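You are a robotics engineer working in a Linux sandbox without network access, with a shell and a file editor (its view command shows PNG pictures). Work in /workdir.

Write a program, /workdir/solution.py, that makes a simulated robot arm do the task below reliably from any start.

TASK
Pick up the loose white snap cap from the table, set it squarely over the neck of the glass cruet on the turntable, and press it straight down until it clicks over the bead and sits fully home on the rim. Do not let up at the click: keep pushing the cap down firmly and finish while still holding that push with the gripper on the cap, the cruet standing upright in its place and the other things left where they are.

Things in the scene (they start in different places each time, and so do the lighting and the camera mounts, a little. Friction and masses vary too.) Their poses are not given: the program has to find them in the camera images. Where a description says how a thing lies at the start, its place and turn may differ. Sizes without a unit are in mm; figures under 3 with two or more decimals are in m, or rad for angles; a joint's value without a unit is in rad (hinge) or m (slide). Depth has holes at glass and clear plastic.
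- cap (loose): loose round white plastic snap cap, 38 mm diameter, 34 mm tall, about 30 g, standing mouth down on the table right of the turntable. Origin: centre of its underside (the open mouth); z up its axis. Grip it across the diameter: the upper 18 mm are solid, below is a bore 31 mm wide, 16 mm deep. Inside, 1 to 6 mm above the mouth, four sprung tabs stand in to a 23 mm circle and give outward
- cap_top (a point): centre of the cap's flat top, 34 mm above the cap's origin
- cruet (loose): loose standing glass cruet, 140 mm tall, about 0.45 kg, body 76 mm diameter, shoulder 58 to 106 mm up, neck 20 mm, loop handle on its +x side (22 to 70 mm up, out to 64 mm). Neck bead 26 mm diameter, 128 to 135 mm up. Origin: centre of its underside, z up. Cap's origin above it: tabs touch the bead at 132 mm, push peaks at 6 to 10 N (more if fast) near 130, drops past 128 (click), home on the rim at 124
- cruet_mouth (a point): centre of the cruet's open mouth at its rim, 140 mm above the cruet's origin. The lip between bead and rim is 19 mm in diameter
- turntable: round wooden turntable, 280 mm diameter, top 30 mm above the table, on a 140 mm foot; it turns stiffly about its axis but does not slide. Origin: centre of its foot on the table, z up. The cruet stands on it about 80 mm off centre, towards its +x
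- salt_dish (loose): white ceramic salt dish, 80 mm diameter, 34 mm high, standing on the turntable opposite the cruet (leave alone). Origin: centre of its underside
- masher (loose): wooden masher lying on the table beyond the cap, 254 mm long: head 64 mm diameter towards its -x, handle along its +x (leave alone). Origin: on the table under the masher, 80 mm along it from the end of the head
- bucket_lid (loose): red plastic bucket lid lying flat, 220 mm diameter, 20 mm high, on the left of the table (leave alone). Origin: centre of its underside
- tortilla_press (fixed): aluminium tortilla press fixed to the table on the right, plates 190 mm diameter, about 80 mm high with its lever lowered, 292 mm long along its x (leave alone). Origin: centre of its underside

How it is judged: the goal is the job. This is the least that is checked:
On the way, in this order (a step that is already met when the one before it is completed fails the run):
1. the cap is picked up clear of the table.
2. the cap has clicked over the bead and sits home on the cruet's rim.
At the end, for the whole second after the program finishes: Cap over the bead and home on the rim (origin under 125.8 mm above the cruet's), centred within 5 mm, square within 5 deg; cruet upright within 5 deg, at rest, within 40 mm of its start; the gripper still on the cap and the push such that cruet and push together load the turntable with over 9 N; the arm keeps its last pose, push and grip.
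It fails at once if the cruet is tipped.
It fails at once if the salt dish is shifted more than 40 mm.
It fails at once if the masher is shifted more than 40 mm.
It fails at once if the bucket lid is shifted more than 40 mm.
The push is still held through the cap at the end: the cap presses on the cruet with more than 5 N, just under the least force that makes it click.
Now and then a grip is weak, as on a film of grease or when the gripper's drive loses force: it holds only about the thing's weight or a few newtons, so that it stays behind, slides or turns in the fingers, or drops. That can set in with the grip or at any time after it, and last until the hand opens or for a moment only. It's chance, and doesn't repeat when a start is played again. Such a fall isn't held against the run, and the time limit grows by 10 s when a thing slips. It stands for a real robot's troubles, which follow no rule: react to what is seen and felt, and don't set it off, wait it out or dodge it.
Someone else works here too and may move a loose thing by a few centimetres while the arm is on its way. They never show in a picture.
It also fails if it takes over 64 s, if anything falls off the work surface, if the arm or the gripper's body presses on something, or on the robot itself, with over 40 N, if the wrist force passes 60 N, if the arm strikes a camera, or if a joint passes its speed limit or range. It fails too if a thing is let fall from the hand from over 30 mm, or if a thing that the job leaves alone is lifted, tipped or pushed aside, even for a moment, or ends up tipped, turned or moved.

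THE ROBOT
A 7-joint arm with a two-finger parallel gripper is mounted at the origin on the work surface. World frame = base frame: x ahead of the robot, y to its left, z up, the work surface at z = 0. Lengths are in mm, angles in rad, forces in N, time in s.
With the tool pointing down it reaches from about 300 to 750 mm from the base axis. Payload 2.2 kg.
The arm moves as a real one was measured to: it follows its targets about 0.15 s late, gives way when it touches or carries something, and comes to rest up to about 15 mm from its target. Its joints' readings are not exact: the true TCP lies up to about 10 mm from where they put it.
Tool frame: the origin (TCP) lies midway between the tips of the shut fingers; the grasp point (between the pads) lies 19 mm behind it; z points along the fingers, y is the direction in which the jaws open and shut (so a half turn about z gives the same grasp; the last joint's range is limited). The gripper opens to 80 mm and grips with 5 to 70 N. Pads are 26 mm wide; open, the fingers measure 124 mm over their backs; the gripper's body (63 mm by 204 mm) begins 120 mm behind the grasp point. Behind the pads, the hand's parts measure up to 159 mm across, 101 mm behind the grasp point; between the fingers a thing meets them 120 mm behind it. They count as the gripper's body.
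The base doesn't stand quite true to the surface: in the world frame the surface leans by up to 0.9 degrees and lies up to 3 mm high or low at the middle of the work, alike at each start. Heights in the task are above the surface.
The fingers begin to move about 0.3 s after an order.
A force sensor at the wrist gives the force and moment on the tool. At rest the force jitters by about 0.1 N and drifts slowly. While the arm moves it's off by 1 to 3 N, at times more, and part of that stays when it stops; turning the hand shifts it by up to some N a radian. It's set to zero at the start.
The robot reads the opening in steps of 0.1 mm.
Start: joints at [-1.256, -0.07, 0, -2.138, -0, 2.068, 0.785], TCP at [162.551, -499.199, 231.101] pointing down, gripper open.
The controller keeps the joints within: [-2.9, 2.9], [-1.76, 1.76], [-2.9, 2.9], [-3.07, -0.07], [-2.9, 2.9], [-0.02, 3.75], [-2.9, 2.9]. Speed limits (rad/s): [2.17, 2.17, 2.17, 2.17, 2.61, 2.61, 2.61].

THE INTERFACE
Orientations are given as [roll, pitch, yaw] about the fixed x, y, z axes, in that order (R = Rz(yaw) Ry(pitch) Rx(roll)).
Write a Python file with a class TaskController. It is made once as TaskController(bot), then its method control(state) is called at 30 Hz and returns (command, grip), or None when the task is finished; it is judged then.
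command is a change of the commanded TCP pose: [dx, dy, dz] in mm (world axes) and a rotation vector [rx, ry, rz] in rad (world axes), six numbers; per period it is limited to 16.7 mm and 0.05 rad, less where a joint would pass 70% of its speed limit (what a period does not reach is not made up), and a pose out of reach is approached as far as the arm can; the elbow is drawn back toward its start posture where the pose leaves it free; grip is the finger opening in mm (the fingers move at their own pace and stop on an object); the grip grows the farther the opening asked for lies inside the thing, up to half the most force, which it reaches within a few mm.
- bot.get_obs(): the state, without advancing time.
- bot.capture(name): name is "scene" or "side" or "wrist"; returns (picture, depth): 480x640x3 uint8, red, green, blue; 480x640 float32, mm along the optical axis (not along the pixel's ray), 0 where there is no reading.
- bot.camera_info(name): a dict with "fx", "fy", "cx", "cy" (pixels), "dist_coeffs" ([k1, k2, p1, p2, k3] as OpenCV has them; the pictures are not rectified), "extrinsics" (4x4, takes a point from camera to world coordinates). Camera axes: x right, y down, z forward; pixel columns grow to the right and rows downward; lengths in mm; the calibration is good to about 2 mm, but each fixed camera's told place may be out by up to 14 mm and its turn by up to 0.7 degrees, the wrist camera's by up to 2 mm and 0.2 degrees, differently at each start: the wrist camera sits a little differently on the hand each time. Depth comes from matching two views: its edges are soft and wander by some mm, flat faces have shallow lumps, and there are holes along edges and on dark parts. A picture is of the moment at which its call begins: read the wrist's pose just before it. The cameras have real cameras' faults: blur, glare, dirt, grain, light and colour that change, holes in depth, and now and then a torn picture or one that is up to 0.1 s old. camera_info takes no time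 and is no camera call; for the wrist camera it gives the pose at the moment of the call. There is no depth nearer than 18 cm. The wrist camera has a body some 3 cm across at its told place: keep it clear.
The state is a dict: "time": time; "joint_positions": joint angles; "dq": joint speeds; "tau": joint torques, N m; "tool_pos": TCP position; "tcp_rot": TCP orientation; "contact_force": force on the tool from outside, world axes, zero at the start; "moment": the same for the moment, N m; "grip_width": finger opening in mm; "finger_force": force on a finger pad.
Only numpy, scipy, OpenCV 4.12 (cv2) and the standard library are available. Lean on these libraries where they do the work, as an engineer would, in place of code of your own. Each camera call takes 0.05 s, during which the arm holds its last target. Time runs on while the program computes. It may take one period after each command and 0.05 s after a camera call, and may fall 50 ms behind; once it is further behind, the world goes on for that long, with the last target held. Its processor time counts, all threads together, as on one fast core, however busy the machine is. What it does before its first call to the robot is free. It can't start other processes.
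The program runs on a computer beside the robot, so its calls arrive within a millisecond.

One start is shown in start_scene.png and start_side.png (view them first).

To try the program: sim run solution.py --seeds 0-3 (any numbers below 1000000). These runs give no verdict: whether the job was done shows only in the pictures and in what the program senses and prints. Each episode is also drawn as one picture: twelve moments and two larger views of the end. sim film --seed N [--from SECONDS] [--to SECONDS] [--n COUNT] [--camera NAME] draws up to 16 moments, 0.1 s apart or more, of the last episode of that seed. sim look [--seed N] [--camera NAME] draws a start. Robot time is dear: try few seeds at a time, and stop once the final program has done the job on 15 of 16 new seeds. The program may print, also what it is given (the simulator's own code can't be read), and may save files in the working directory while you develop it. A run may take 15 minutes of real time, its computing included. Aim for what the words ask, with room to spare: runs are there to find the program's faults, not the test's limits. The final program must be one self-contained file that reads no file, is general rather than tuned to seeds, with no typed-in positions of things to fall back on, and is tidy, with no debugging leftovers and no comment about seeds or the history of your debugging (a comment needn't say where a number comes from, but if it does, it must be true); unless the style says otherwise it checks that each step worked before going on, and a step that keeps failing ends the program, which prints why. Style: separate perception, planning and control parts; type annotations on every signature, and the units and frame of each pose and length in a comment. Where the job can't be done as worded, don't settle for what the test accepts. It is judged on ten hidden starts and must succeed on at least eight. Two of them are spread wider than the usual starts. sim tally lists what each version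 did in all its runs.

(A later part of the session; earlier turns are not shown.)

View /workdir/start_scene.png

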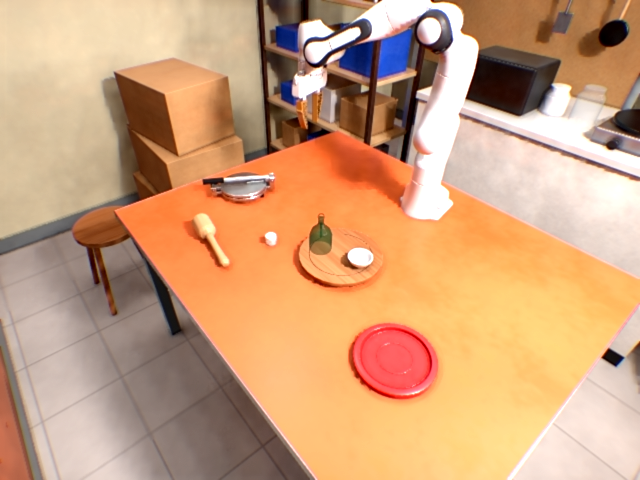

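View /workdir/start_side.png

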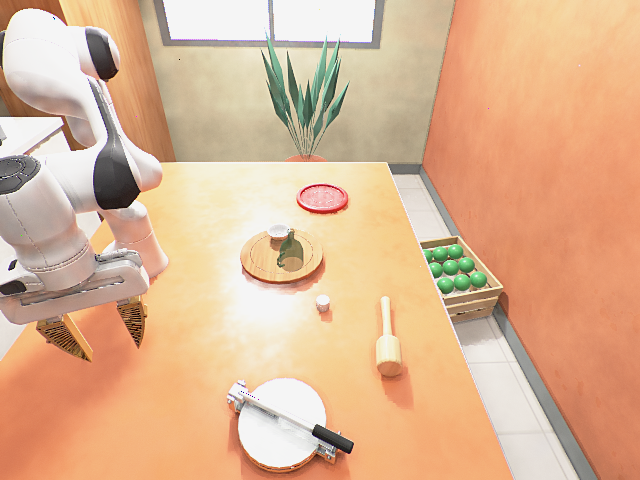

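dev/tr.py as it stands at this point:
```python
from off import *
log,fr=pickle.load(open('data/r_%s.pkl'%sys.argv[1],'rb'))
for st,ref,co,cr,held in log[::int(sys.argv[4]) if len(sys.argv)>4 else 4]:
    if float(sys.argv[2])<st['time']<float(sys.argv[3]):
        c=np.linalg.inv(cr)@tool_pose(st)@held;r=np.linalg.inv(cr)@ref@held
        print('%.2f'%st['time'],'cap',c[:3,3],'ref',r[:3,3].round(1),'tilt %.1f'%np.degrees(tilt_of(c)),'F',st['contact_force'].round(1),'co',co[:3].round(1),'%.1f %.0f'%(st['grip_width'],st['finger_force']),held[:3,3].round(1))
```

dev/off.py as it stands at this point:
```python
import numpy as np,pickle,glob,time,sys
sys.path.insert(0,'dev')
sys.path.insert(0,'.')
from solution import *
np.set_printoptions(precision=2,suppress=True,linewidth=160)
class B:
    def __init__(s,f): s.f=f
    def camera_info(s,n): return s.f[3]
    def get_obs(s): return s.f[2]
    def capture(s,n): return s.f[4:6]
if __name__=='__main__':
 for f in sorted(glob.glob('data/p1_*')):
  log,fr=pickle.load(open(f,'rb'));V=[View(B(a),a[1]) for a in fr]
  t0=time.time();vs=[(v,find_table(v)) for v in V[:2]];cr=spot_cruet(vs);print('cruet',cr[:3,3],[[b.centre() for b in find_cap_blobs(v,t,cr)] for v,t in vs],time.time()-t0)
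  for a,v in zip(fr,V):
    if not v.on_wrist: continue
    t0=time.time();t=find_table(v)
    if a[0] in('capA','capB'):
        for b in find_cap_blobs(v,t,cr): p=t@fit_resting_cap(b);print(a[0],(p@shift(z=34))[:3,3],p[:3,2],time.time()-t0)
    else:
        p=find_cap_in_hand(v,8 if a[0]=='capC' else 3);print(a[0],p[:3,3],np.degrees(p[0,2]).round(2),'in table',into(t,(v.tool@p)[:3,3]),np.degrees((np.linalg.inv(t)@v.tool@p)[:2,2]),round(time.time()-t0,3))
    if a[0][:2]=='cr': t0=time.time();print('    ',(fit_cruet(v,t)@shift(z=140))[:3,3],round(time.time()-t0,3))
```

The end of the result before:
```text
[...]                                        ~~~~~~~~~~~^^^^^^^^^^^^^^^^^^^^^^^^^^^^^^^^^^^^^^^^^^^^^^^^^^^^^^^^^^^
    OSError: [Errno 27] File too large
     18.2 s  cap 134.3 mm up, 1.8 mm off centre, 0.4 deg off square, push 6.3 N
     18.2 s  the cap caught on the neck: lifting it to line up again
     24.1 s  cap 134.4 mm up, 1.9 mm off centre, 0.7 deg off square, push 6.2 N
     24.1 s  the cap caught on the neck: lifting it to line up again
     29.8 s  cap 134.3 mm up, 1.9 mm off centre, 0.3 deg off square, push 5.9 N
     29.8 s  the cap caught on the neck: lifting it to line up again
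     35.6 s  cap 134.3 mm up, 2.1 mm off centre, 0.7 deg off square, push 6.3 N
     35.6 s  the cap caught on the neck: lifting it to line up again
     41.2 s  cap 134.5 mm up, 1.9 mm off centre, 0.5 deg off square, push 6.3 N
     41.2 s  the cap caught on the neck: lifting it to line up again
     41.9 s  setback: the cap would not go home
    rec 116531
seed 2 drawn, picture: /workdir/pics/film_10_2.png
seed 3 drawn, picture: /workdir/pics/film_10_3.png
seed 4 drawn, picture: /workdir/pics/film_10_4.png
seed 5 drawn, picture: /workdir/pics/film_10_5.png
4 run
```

```bash
cd /workdir; ls -la data; python3 dev/tr.py 117373 14 25 6; echo; python3 dev/tr.py 117190 18 25 5
cat > dev/t.py <<'E'
from off import *
rows=[]
for id in ('117373','117190','116137'):
  log,fr=pickle.load(open('data/r_%s.pkl'%id,'rb'));print(id)
  for a in fr:
    if a[1]!='wrist' or a[2]['grip_width']>40:continue
    v=View(B(a),a[1]);t=find_table(v);p=find_cap_in_hand(v,3);c=fit_cruet(v,t)
    P=into(t,v.cloud(3).reshape(-1,3))[:,2]
    print('%.1f'%a[2]['time'],v.tool[:3,3],'held',p[:3,3],'h',into(t,(v.tool@p)[:3,3])[2].round(2),None if c is None else (c@shift(z=132))[:3,3],t[:2,2]*1e3,np.median(P[abs(P)<4]).round(2),np.median(P[abs(P-30)<4]).round(2))
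  H=cv2.applyColorMap(np.clip((v.depth-150),0,255).astype('u1'),cv2.COLORMAP_JET);H[v.depth==0]=0;im=v.picture[...,::-1].copy()
  for z in (0,58):
    for q in v.project(out_of(c,circle(38,z,40))):
        for I in (H,im): cv2.circle(I,tuple(np.rint(q).astype(int).tolist()),0,(255,255,255))
  rows.append(np.hstack([im,H])[:380])
cv2.imwrite('pics/t.png',np.vstack(rows))
E
python3 dev/t.py
```

View /workdir/pics/t.png

```text
total 363272
drwxr-xr-x 2 agent agent     4096 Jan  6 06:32 .
drwxr-xr-x 5 agent agent     4096 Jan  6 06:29 ..
-rw-r--r-- 1 agent agent  6453204 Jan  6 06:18 p0_115520.pkl
-rw-r--r-- 1 agent agent  6453204 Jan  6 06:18 p0_116137.pkl
-rw-r--r-- 1 agent agent 32822414 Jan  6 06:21 p1_115520.pkl
-rw-r--r-- 1 agent agent 32822414 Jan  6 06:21 p1_116137.pkl
-rw-r--r-- 1 agent agent 26107478 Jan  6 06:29 r_115520.pkl
-rw-r--r-- 1 agent agent 48008509 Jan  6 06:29 r_116137.pkl
-rw-r--r-- 1 agent agent 67108864 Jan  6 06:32 r_116531.pkl
-rw-r--r-- 1 agent agent 67108864 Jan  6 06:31 r_117046.pkl
-rw-r--r-- 1 agent agent 45828793 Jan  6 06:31 r_117190.pkl
-rw-r--r-- 1 agent agent 39254210 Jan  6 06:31 r_117373.pkl
14.20 cap [ -1.39  -0.77 161.4 ] ref [  0.4  -0.1 155.9] tilt 0.2 F [-0.5  0.  -0.8] co [-3.1 -3.   0.8] 34.9 35 [1.9 0.6 4.5]
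14.40 cap [ -4.1   -1.39 156.28] ref [  0.1  -0.  151.9] tilt 0.3 F [-0.3 -0.2 -0.3] co [-1.1 -2.2 -0. ] 34.9 35 [1.9 0.6 4.5]
14.60 cap [ -4.32  -1.3  151.22] ref [  0.   -0.  150.2] tilt 0.7 F [-0.6 -0.2 -0.6] co [ 1.  -1.4 -0.2] 34.9 35 [1.9 0.6 4.5]
14.80 cap [ -2.16  -0.55 150.06] ref [  0.   0. 150.] tilt 0.4 F [-0.4 -0.2 -0.3] co [ 3.  -0.7  0.1] 34.9 35 [1.9 0.6 4.5]
15.00 cap [ -1.71  -0.11 150.17] ref [  0.   0. 150.] tilt 0.3 F [-0.6  0.  -0.5] co [ 4.5 -0.4 -0. ] 34.9 35 [1.9 0.6 4.5]
15.30 cap [ -0.4   -0.49 150.36] ref [  0.  -0. 149.] tilt 0.3 F [-0.4 -0.4 -0.3] co [ 5.3 -0.  -0.1] 34.9 35 [1.8 0.6 4.4]
15.50 cap [  0.03   0.72 150.18] ref [  0.  -0. 147.] tilt 0.2 F [-0.2  0.1 -0.4] co [ 5.5 -0.2 -0.1] 34.9 35 [1.8 0.6 4.4]
15.70 cap [  0.58  -0.08 148.23] ref [  0.  -0. 145.] tilt 0.1 F [ 0.3 -0.1 -0.4] co [ 5.1 -0.7 -0.1] 34.9 35 [1.8 0.6 4.4]
15.90 cap [  0.01  -0.44 145.9 ] ref [  0.  -0. 143.] tilt 0.1 F [-0.5 -0.1 -0.5] co [ 4.7 -0.1 -0.1] 34.9 35 [1.8 0.6 4.4]
16.10 cap [ -0.3    0.79 144.24] ref [  0.  -0. 141.] tilt 0.0 F [-0.4  0.2 -0.7] co [ 5.1 -0.5 -0.1] 34.9 35 [1.8 0.6 4.4]
16.30 cap [  0.49  -1.03 142.24] ref [  0.   -0.  139.3] tilt 0.0 F [-0.2 -0.3  0. ] co [ 5.  -0.4 -0.1] 34.9 35 [1.8 0.6 4.4]
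16.50 cap [  0.05   0.37 140.37] ref [  0.   -0.  138.3] tilt 0.0 F [-0.5 -0.1 -0.5] co [ 4.6  0.2 -0.1] 34.9 35 [1.8 0.6 4.4]
16.70 cap [  0.13   0.51 139.71] ref [  0.    0.  137.3] tilt 0.0 F [-0.5 -0.1 -0.1] co [ 4.7 -0.7 -0.1] 34.9 35 [1.8 0.6 4.4]
16.90 cap [  0.22  -1.68 138.64] ref [  0.   -0.  135.3] tilt 0.1 F [-0.3 -0.1 -0.4] co [ 4.4  0.3 -0.1] 34.9 35 [1.8 0.6 4.4]
17.10 cap [  0.35   1.28 136.87] ref [  0.    0.  133.3] tilt 0.1 F [ 0.4  0.2 -0.2] co [ 4.2  0.2 -0.1] 34.9 35 [1.8 0.6 4.4]
17.30 cap [  1.07  -0.64 135.43] ref [  0.    0.  131.3] tilt 0.1 F [ 0.5 -0.2  0.2] co [ 3.5 -0.2 -0.1] 34.9 35 [1.8 0.6 4.4]
17.50 cap [  0.92  -0.08 134.81] ref [  0.    0.  129.3] tilt 0.2 F [ 0.7 -0.4  1.1] co [ 2.6  0.5 -0.1] 34.9 35 [1.8 0.6 4.4]
17.70 cap [  0.72   0.56 133.74] ref [  0.    0.  127.3] tilt 0.2 F [1.1 0.4 2.7] co [ 2.  -0.1 -0.1] 34.9 35 [1.8 0.6 4.4]
17.90 cap [  0.87   0.11 133.52] ref [  0.    0.  125.3] tilt 0.2 F [0.6 0.6 3.9] co [ 1.3 -0.1 -0.1] 34.9 35 [1.8 0.6 4.4]
18.10 cap [  0.86   0.16 133.18] ref [  0.   -0.  123.3] tilt 0.2 F [0.5 0.8 5.5] co [ 0.7 -0.4 -0.1] 34.9 35 [1.8 0.6 4.4]
18.30 cap [  0.79   0.08 132.74] ref [  0.   -0.  121.3] tilt 0.2 F [0.9 1.  6.9] co [ 0.  -0.5 -0.1] 34.9 35 [1.8 0.6 4.4]
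18.50 cap [  0.69   0.03 131.89] ref [  0.   -0.  119.3] tilt 0.2 F [1.1 0.9 7.5] co [-0.5 -0.5 -0.1] 34.9 35 [1.8 0.6 4.4]
18.70 cap [ -1.81  -0.89 125.6 ] ref [  0.    0.  117.3] tilt 0.3 F [ 0.3  2.5 10.4] co [-0.  -0.1 -0.1] 34.9 35 [1.8 0.6 4.4]
18.90 cap [ -0.77  -0.3  125.74] ref [  0.    0.  115.6] tilt 0.1 F [-1.   0.6  8.5] co [ 0.8  0.2 -0.1] 34.9 35 [1.8 0.6 4.4]
19.10 cap [ -0.7   -0.36 125.75] ref [  0.    0.  113.9] tilt 0.1 F [-1.2  0.6  8.3] co [ 1.7  0.7 -0.1] 34.9 35 [1.8 0.6 4.4]
19.30 cap [ -0.46  -0.33 125.65] ref [  0.    0.  112.3] tilt 0.1 F [-1.8  0.7 10.1] co [ 2.4  1.1 -0.1] 34.9 35 [1.8 0.6 4.4]
19.50 cap [ -0.18  -0.33 125.58] ref [  0.    0.  111.2] tilt 0.1 F [-2.1  0.2 11.4] co [ 3.   1.5 -0.1] 34.9 35 [1.8 0.6 4.4]
19.70 cap [  0.18  -0.41 125.53] ref [  0.   -0.  110.3] tilt 0.1 F [-1.9  0.3 12.5] co [ 3.3  2.  -0.1] 34.9 35 [1.8 0.6 4.4]
19.90 cap [  0.28  -0.42 125.47] ref [  0.   -0.  109.7] tilt 0.1 F [-2.2  0.2 13.3] co [ 3.4  2.5 -0.1] 34.9 35 [1.8 0.6 4.4]
20.10 cap [  0.26  -0.35 125.44] ref [  0.   -0.  109.2] tilt 0.1 F [-2.1  0.  13.7] co [ 3.5  2.9 -0.1] 34.9 35 [1.8 0.6 4.4]
20.30 cap [  0.27  -0.32 125.42] ref [  0.   -0.  108.8] tilt 0.1 F [-2.3  0.1 14.2] co [ 3.6  3.4 -0.1] 34.9 35 [1.8 0.6 4.4]
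20.50 cap [  0.24  -0.26 125.37] ref [  0.   -0.  108.6] tilt 0.1 F [-2.3 -0.1 14.5] co [ 3.7  3.8 -0.1] 34.9 35 [1.8 0.6 4.4]
20.70 cap [  0.22  -0.21 125.36] ref [  0.   -0.  108.4] tilt 0.1 F [-2.3 -0.3 14.9] co [ 3.8  4.1 -0.1] 34.9 35 [1.8 0.6 4.4]
20.90 cap [  0.21  -0.17 125.35] ref [  0.    0.  108.3] tilt 0.1 F [-2.2 -0.5 14.9] co [ 4.   4.3 -0.1] 34.9 35 [1.8 0.6 4.4]
21.20 cap [  3.48  -0.83 125.64] ref [  3.3  -0.7 108.6] tilt 0.5 F [-2.1 -0.4 15.1] co [ 4.   4.3 -0.1] 34.9 35 [1.8 0.6 4.3]
21.40 cap [  3.38  -0.58 125.62] ref [ -0.  -0. 107.] tilt 0.5 F [-2.1 -1.1 15.9] co [ 4.2  4.5 -0.1] 34.9 35 [1.8 0.6 4.3]
21.60 cap [  3.26  -0.33 125.52] ref [ -0.   -0.  105.2] tilt 0.5 F [-2.1 -1.7 17.4] co [ 2.   5.  -0.1] 34.9 35 [1.8 0.6 4.3]
21.80 cap [  3.18  -0.13 125.46] ref [ -0.   -0.  103.9] tilt 0.5 F [-1.8 -2.4 18.7] co [-0.1  5.3 -0.1] 34.9 35 [1.8 0.6 4.3]
22.00 cap [  3.1   -0.01 125.39] ref [ -0.   -0.  102.9] tilt 0.5 F [-1.6 -2.6 19.7] co [-2.1  5.5 -0.1] 34.9 35 [1.8 0.6 4.3]
22.20 cap [  3.05   0.09 125.33] ref [ -0.   -0.  102.1] tilt 0.5 F [-1.7 -2.8 20.5] co [-4.1  5.5 -0.1] 34.9 35 [1.8 0.6 4.3]
22.40 cap [  3.02   0.2  125.32] ref [ -0.   -0.  101.5] tilt 0.5 F [-1.7 -3.1 21.3] co [-6.   5.5 -0.1] 34.9 35 [1.8 0.6 4.3]
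22.60 cap [  2.96   0.25 125.27] ref [ -0.   -0.  101.1] tilt 0.4 F [-1.5 -3.3 22.3] co [-7.9  5.3 -0.1] 34.9 35 [1.8 0.6 4.3]
22.80 cap [  2.68   0.21 125.2 ] ref [ -0.   -0.  100.9] tilt 0.4 F [-0.8 -3.3 23. ] co [-9.7  5.2 -0.1] 34.9 35 [1.8 0.6 4.3]
23.00 cap [  2.45   0.17 125.14] ref [ -0.   -0.  100.8] tilt 0.4 F [-0.4 -3.4 23.5] co [-11.3   5.   -0.1] 34.9 35 [1.8 0.6 4.3]
23.20 cap [  2.25   0.17 125.09] ref [ -0.   -0.  100.9] tilt 0.3 F [ 0.2 -3.3 24.1] co [-12.7   5.   -0.1] 34.9 35 [1.8 0.6 4.3]
23.40 cap [  2.03   0.19 125.05] ref [ -0.   -0.  100.9] tilt 0.3 F [ 0.6 -3.3 24.9] co [-13.2   4.9  -0.1] 34.9 35 [1.8 0.6 4.3]
23.70 cap [  2.71  -0.12 125.37] ref [ -0.    0.  101.4] tilt 0.7 F [ 0.3 -3.2 25.2] co [-13.6   4.9  -0.1] 34.9 35 [2.1 0.6 4.1]
23.90 cap [  1.9    0.   125.41] ref [  0.    0.  101.7] tilt 0.6 F [ 1.4 -2.8 24.4] co [-14.8   4.9  -0.1] 34.9 35 [2.1 0.6 4.1]
24.10 cap [  0.4    0.47 125.51] ref [  0.    0.  101.7] tilt 0.3 F [ 1.9 -2.2 22.5] co [-15.4   4.7  -0.1] 34.9 35 [2.1 0.6 4.1]
24.30 cap [ -0.39   0.73 125.51] ref [ -0.    0.  101.4] tilt 0.2 F [ 1.2 -1.6 22.1] co [-14.8   4.1  -0.1] 34.9 35 [2.1 0.6 4.1]
24.50 cap [ -0.27   0.59 125.48] ref [ -0.    0.  101.1] tilt 0.1 F [ 0.9 -1.3 22.6] co [-14.    3.5  -0.1] 34.9 35 [2.1 0.6 4.1]
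24.80 cap [  1.79  -0.18 125.16] ref [  2.   -0.8 100.8] tilt 0.4 F [ 0.7 -1.4 22.7] co [-14.    3.5  -0.1] 34.9 35 [1.7 0.6 4.3]

18.04 cap [ -2.02   0.51 149.51] ref [ -0.  -0. 150.] tilt 0.4 F [-0.4 -0.  -0.2] co [ 3.4 -0.1 -1.2] 36.8 4 [0.4 0.9 5.9]
18.21 cap [ -1.04  -0.   148.86] ref [ -0.  -0. 150.] tilt 0.2 F [ 0.2  0.2 -0.2] co [ 4.6 -0.6 -0.3] 36.8 4 [0.4 0.9 5.9]
18.48 cap [  0.17  -0.66 149.16] ref [ -0.    0.  149.8] tilt 0.2 F [ 0.1  0.6 -0.3] co [4.6 0.1 0.1] 36.8 4 [0.2 0.9 6. ]
18.64 cap [ -0.38   0.89 149.19] ref [  0.   -0.  148.4] tilt 0.2 F [-0.1  0.7 -0.2] co [ 4.9 -0.3  0.1] 36.8 4 [0.2 0.9 6. ]
18.81 cap [  0.56  -0.51 149.21] ref [  0.    0.  147.1] tilt 0.1 F [0.2 0.3 0.1] co [ 4.8 -0.5  0.1] 36.8 4 [0.2 0.9 6. ]
18.98 cap [  0.52  -0.89 148.21] ref [  0.    0.  147.1] tilt 0.1 F [ 0.1  0.4 -0.5] co [4.2 0.2 0.1] 36.8 4 [0.2 0.9 6. ]
19.14 cap [ -0.58   1.05 147.49] ref [  0.   -0.  145.8] tilt 0.1 F [-0.1  0.3 -0.2] co [4.4 0.  0.1] 36.8 4 [0.2 0.9 6. ]
19.31 cap [ -0.08   0.05 146.87] ref [  0.   -0.  145.1] tilt 0.0 F [ 0.   0.3 -0.2] co [ 4.8 -0.6  0.1] 36.8 4 [0.2 0.9 6. ]
19.48 cap [  0.37  -1.43 146.48] ref [  0.   -0.  144.8] tilt 0.0 F [ 0.1  0.  -0.2] co [4.5 0.2 0.1] 36.8 4 [0.2 0.9 6. ]
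19.64 cap [ -0.57   0.62 146.16] ref [  0.    0.  143.4] tilt 0.0 F [-0.1  0.2 -0.3] co [4.7 0.5 0.1] 36.8 4 [0.2 0.9 6. ]
19.81 cap [ -0.43   0.78 145.45] ref [ -0.    0.  143.1] tilt 0.0 F [-0.2  0.5 -0.2] co [ 5.2 -0.3  0.1] 36.8 4 [0.2 0.9 6. ]
19.98 cap [  0.53  -1.22 144.45] ref [  0.   -0.  142.1] tilt 0.0 F [ 0.1 -0.1 -0.1] co [5.1 0.1 0.1] 36.8 4 [0.2 0.9 6. ]
20.14 cap [  0.14  -0.03 143.47] ref [  0.   -0.  141.4] tilt 0.0 F [ 0.2  0.4 -0.3] co [4.7 0.7 0.1] 36.8 4 [0.2 0.9 6. ]
20.31 cap [ -0.4    1.12 142.98] ref [ -0.   -0.  140.8] tilt 0.0 F [-0.1  0.3 -0. ] co [ 5.  -0.   0.1] 36.8 4 [0.2 0.9 6. ]
20.48 cap [  0.05  -0.52 142.11] ref [  0.   -0.  139.4] tilt 0.0 F [ 0.1  0.2 -0.1] co [ 5.2 -0.2  0.1] 36.8 4 [0.2 0.9 6. ]
20.64 cap [  0.36  -0.65 141.27] ref [  0.    0.  138.8] tilt 0.0 F [-0.   0.3 -0.2] co [4.9 0.5 0.1] 36.8 4 [0.2 0.9 6. ]
20.81 cap [ -0.1    0.52 140.11] ref [  0.   -0.  137.1] tilt 0.0 F [-0.3  0.4 -0.2] co [4.9 0.4 0.1] 36.8 4 [0.2 0.9 6. ]
20.98 cap [ -0.19   0.39 138.74] ref [  0.    0.  135.4] tilt 0.0 F [ 0.1  0.3 -0. ] co [ 5.1 -0.1  0.1] 36.8 4 [0.2 0.9 6. ]
21.14 cap [  0.08  -0.37 137.02] ref [  0.    0.  133.8] tilt 0.0 F [-0.2  0.2 -0.3] co [5.2 0.  0.1] 36.8 4 [0.2 0.9 6. ]
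21.31 cap [  0.22  -0.18 135.31] ref [  0.    0.  132.1] tilt 0.0 F [-0.1  0.5 -0.1] co [5.  0.3 0.1] 36.8 4 [0.2 0.9 6. ]
21.48 cap [  0.02   0.25 133.58] ref [  0.   -0.  130.4] tilt 0.0 F [-0.1  0.3 -0.1] co [4.9 0.2 0.1] 36.8 4 [0.2 0.9 6. ]
21.64 cap [ -0.1    0.13 131.91] ref [  0.    0.  128.8] tilt 0.0 F [-0.1  0.3 -0.1] co [5.  0.1 0.1] 36.8 4 [0.2 0.9 6. ]
21.81 cap [  0.26   0.09 130.73] ref [  0.   -0.  127.1] tilt 0.1 F [-0.1  0.2  0.4] co [ 5.  -0.   0.1] 36.8 4 [0.2 0.9 6. ]
21.98 cap [  0.24   0.04 129.46] ref [  0.    0.  125.4] tilt 0.0 F [ 0.1 -0.   0.6] co [ 4.8 -0.1  0.1] 36.8 4 [0.2 0.9 6. ]
22.14 cap [  0.03   0.03 127.69] ref [  0.    0.  123.8] tilt 0.0 F [-0.1  0.3  0.8] co [ 4.7 -0.1  0.1] 36.8 4 [0.2 0.9 6. ]
22.31 cap [  0.01   0.08 125.98] ref [  0.    0.  122.1] tilt 0.0 F [0.1 0.5 0.6] co [ 4.8 -0.2  0.1] 36.8 4 [0.2 0.9 6. ]
22.48 cap [  0.07   0.08 124.33] ref [  0.    0.  120.4] tilt 0.0 F [-0.1  0.3  0.5] co [ 4.8 -0.3  0.1] 36.8 4 [0.2 0.9 6. ]
22.64 cap [  0.22   0.14 122.92] ref [ -0.    0.  118.8] tilt 0.0 F [-0.2  0.2  2.4] co [ 4.7 -0.3  0.1] 33.8 35 [0.2 0.9 6. ]
22.81 cap [  0.29   0.16 122.82] ref [  0.   -0.  117.1] tilt 0.1 F [-0.5  0.2  2.8] co [ 4.5 -0.5  0.1] 33.8 35 [0.2 0.9 6. ]
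22.98 cap [  0.35   0.16 122.55] ref [  0.    0.  115.4] tilt 0.1 F [-0.6  0.2  4.4] co [ 4.3 -0.6  0.1] 33.8 35 [0.2 0.9 6. ]
23.14 cap [  0.36   0.15 122.29] ref [  0.    0.  113.8] tilt 0.1 F [-0.8  0.2  5.5] co [ 4.1 -0.8  0.1] 33.8 35 [0.2 0.9 6. ]
23.31 cap [  0.33   0.15 121.94] ref [  0.    0.  112.1] tilt 0.1 F [-0.8  0.3  6.6] co [ 3.9 -0.9  0.1] 33.8 35 [0.2 0.9 6. ]
23.48 cap [  0.39   0.15 121.42] ref [  0.    0.  110.4] tilt 0.1 F [-1.   0.3  7.5] co [ 3.7 -1.   0.1] 33.8 35 [0.2 0.9 6. ]
23.64 cap [  0.32   0.14 120.38] ref [  0.   -0.  108.8] tilt 0.1 F [-0.7  0.4  6.9] co [ 3.6 -1.1  0.1] 33.9 35 [0.2 0.9 6. ]
23.81 cap [ -0.5   -0.33 114.41] ref [ -0.   -0.  108.1] tilt 0.1 F [-1.3 -0.3 13.5] co [ 3.6 -1.2  0.1] 33.8 35 [0.2 0.9 6. ]
24.07 cap [  1.79  -0.49 122.82] ref [  1.7  -0.4 116.1] tilt 0.5 F [-1.4 -0.   8.3] co [ 3.6 -1.2  0.1] 33.8 35 [ 0.   0.8 -1.7]
24.24 cap [  1.81  -0.48 122.84] ref [  1.8  -0.5 122.6] tilt 0.5 F [-1.4  0.1  8.3] co [ 3.6 -1.1 -1.7] 33.8 35 [ 0.   0.8 -1.7]
24.41 cap [  1.8   -0.48 122.83] ref [  1.8  -0.5 122.8] tilt 0.5 F [-1.4 -0.1  8.4] co [ 3.6 -1.  -2.1] 33.8 35 [ 0.   0.8 -1.7]
24.57 cap [  1.79  -0.47 122.83] ref [  1.8  -0.5 122.8] tilt 0.5 F [-1.3 -0.   8.3] co [ 3.6 -1.  -2.1] 33.8 35 [ 0.   0.8 -1.7]
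24.74 cap [  0.97  -0.96 121.45] ref [  1.8  -0.5 122.8] tilt 0.3 F [-0.2  0.2  0.1] co [ 3.6 -1.  -2.1] 43.1 0 [ 0.   0.8 -1.7]
24.91 cap [  0.13  -1.72 117.13] ref [  1.8  -0.5 122.8] tilt 0.3 F [-0.   0.5 -0. ] co [ 3.6 -1.  -2.1] 55.2 0 [ 0.   0.8 -1.7]
117373
8.6 [ 587.2  -286.59    7.68] held [1.   0.49 4.78] h 1.78 None [-10.41   9.46] -0.0 29.02
12.2 [494.6  172.66 223.65] held [1.53 0.58 4.52] h 215.14 [518.21 172.24 166.42] [-20.25  -3.76] 0.0 30.17
12.2 [494.72 172.36 223.78] held [1.5  0.55 4.51] h 215.3 [518.19 172.35 166.4 ] [-20.03  -3.74] 0.0 30.2
13.3 [521.68 177.06 206.33] held [1.88 0.6  4.46] h 197.79 [517.32 172.68 165.92] [-19.92  -3.48] 0.02 30.21
13.4 [521.6  176.8  207.25] held [1.86 0.62 4.38] h 198.78 [517.24 172.67 165.92] [-19.75  -3.64] 0.0 30.21
15.1 [513.69 173.02 188.61] held [1.77 0.58 4.39] h 180.19 [517.05 172.79 166.  ] [-19.82  -3.63] 0.0 30.26
15.1 [513.92 172.92 188.65] held [1.57 0.57 4.54] h 180.08 [517.01 172.79 166.02] [-20.24  -3.51] 0.01 30.19
21.0 [515.66 173.23 163.79] held [1.83 0.59 4.3 ] h 155.68 [513.8 173.4 165.7] [-19.    -4.03] 0.02 30.24
21.1 [515.67 173.21 163.8 ] held [1.7  0.56 4.45] h 155.51 [513.8  173.45 165.74] [-18.91  -4.04] 0.01 30.21
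23.4 [514.22 174.24 163.18] held [2.06 0.61 4.13] h 155.27 [513.32 173.65 165.67] [-18.03  -4.1 ] -0.21 30.01
23.5 [514.21 174.25 163.16] held [1.98 0.6  4.21] h 155.31 [513.29 173.79 165.54] [-17.91  -2.71] -0.13 30.01
24.7 [511.32 174.96 163.21] held [1.72 0.56 4.3 ] h 155.19 [510.97 174.66 165.62] [-17.23  -2.93] -0.21 30.01
24.7 [511.31 174.94 163.2 ] held [1.73 0.56 4.23] h 155.21 [510.95 174.57 165.66] [-17.53  -3.5 ] -0.23 30.0
117190
8.9 [ 596.7  -202.98    8.55] held [0.72 0.89 5.77] h 0.79 None [-13.74  10.13] -0.0 29.81
12.6 [455.23 212.09 226.59] held [0.14 0.85 6.16] h 214.16 [478.93 191.82 168.71] [-21.43  -2.79] 0.02 29.96
12.6 [454.42 212.48 226.03] held [0.14 0.84 6.14] h 213.62 [478.99 191.8  168.71] [-20.8   -3.09] 0.0 30.01
13.8 [481.1  196.97 212.16] held [0.35 0.87 5.98] h 199.95 [478.37 192.13 168.14] [-20.86  -2.83] -0.02 29.95
13.9 [481.72 195.46 212.18] held [0.31 0.89 5.96] h 199.96 [478.4  192.15 168.17] [-20.55  -3.75] 0.05 30.01
15.6 [478.27 190.57 191.75] held [0.22 0.88 6.05] h 179.66 [478.16 192.38 168.04] [-19.99  -3.43] -0.02 29.98
15.7 [477.54 192.47 191.77] held [0.22 0.87 6.02] h 179.73 [478.12 192.38 168.02] [-20.29  -3.66] 0.04 30.03
16.5 [478.58 192.79 211.11] held [0.37 0.88 5.93] h 199.0 [478.49 192.18 168.16] [-20.63  -3.23] 0.0 29.99
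16.6 [478.79 191.51 209.97] held [0.37 0.89 5.92] h 197.87 [478.41 192.27 168.16] [-21.34  -2.93] -0.0 29.93
18.3 [478.   191.63 191.14] held [0.23 0.88 6.04] h 179.1 [477.9 192.5 168. ] [-20.83  -3.57] 0.05 30.0
18.4 [477.99 191.66 191.15] held [0.3  0.87 6.  ] h 179.19 [478.1  192.47 167.95] [-21.35  -3.43] 0.1 30.01
23.9 [478.27 193.26 156.79] held [ 0.03  0.84 -1.69] h 152.77 [476.1  192.89 167.67] [-20.25  -4.49] 0.06 29.99
23.9 [478.27 193.27 156.78] held [-0.    0.83 -1.66] h 152.8 [476.29 192.88 167.61] [-20.4   -4.29] 0.09 30.02
27.3 [476.64 193.04 166.97] held [1.13 0.82 7.78] h 153.29 [476.85 192.54 167.91] [-20.95  -4.77] 0.12 30.01
30.7 [475.81 193.75 165.63] held [1.11 0.82 7.56] h 152.54 [476.57 192.62 167.54] [-19.3   -4.11] 0.07 30.0
30.8 [475.81 193.77 165.64] held [1.19 0.85 7.49] h 152.62 [476.39 192.64 167.53] [-19.62  -4.19] 0.09 30.01
116137
16.7 [ 554.69 -183.88    8.04] held [-0.69 -0.81  5.25] h 0.35 None [-15.66   5.06] -0.01 nan
20.9 [551.7   17.98 226.81] held [-0.42 -0.87  4.8 ] h 217.31 [582.3   10.45 167.26] [-17.09   3.5 ] 0.02 29.97
21.0 [551.33  17.62 226.66] held [-0.41 -0.86  4.79] h 217.22 [582.3   10.44 167.21] [-17.15   3.75] 0.02 30.01
23.6 [583.32   9.23 186.22] held [-0.48 -0.86  4.79] h 176.63 [581.19  11.58 166.75] [-17.21   2.63] -0.0 29.84
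23.6 [583.21   9.24 186.19] held [-0.53 -0.86  4.83] h 176.64 [581.02  11.63 166.67] [-17.48   3.11] 0.0 29.94
25.2 [579.07  11.04 187.59] held [-0.57 -0.88  4.9 ] h 177.97 [581.38  11.52 166.77] [-17.47   3.03] -0.01 29.95
25.3 [579.08  11.01 187.61] held [-0.58 -0.88  4.91] h 177.89 [581.38  11.52 166.84] [-17.47   2.84] -0.02 29.87
26.4 [581.32  10.56 188.25] held [-0.68 -0.89  5.01] h 178.44 [581.33  11.55 166.8 ] [-17.54   2.75] 0.0 29.89
26.5 [581.35  10.59 188.26] held [-0.56 -0.86  4.9 ] h 178.58 [581.37  11.51 166.77] [-17.39   2.82] 0.02 29.96
32.5 [583.14  10.66 162.37] held [-0.59 -0.87  4.71] h 153.34 [580.76  12.22 166.28] [-16.22   2.43] -0.01 29.94
32.6 [583.14  10.67 162.36] held [-0.68 -0.86  4.77] h 153.3 [580.68  12.24 166.24] [-16.16   2.52] -0.01 29.96
numpy/_core/fromnumeric.py:3860: RuntimeWarning: Mean of empty slice.
  return _methods._mean(a, axis=axis, dtype=dtype,
numpy/_core/_methods.py:144: RuntimeWarning: invalid value encountered in scalar divide
  ret = ret.dtype.type(ret / rcount)
```

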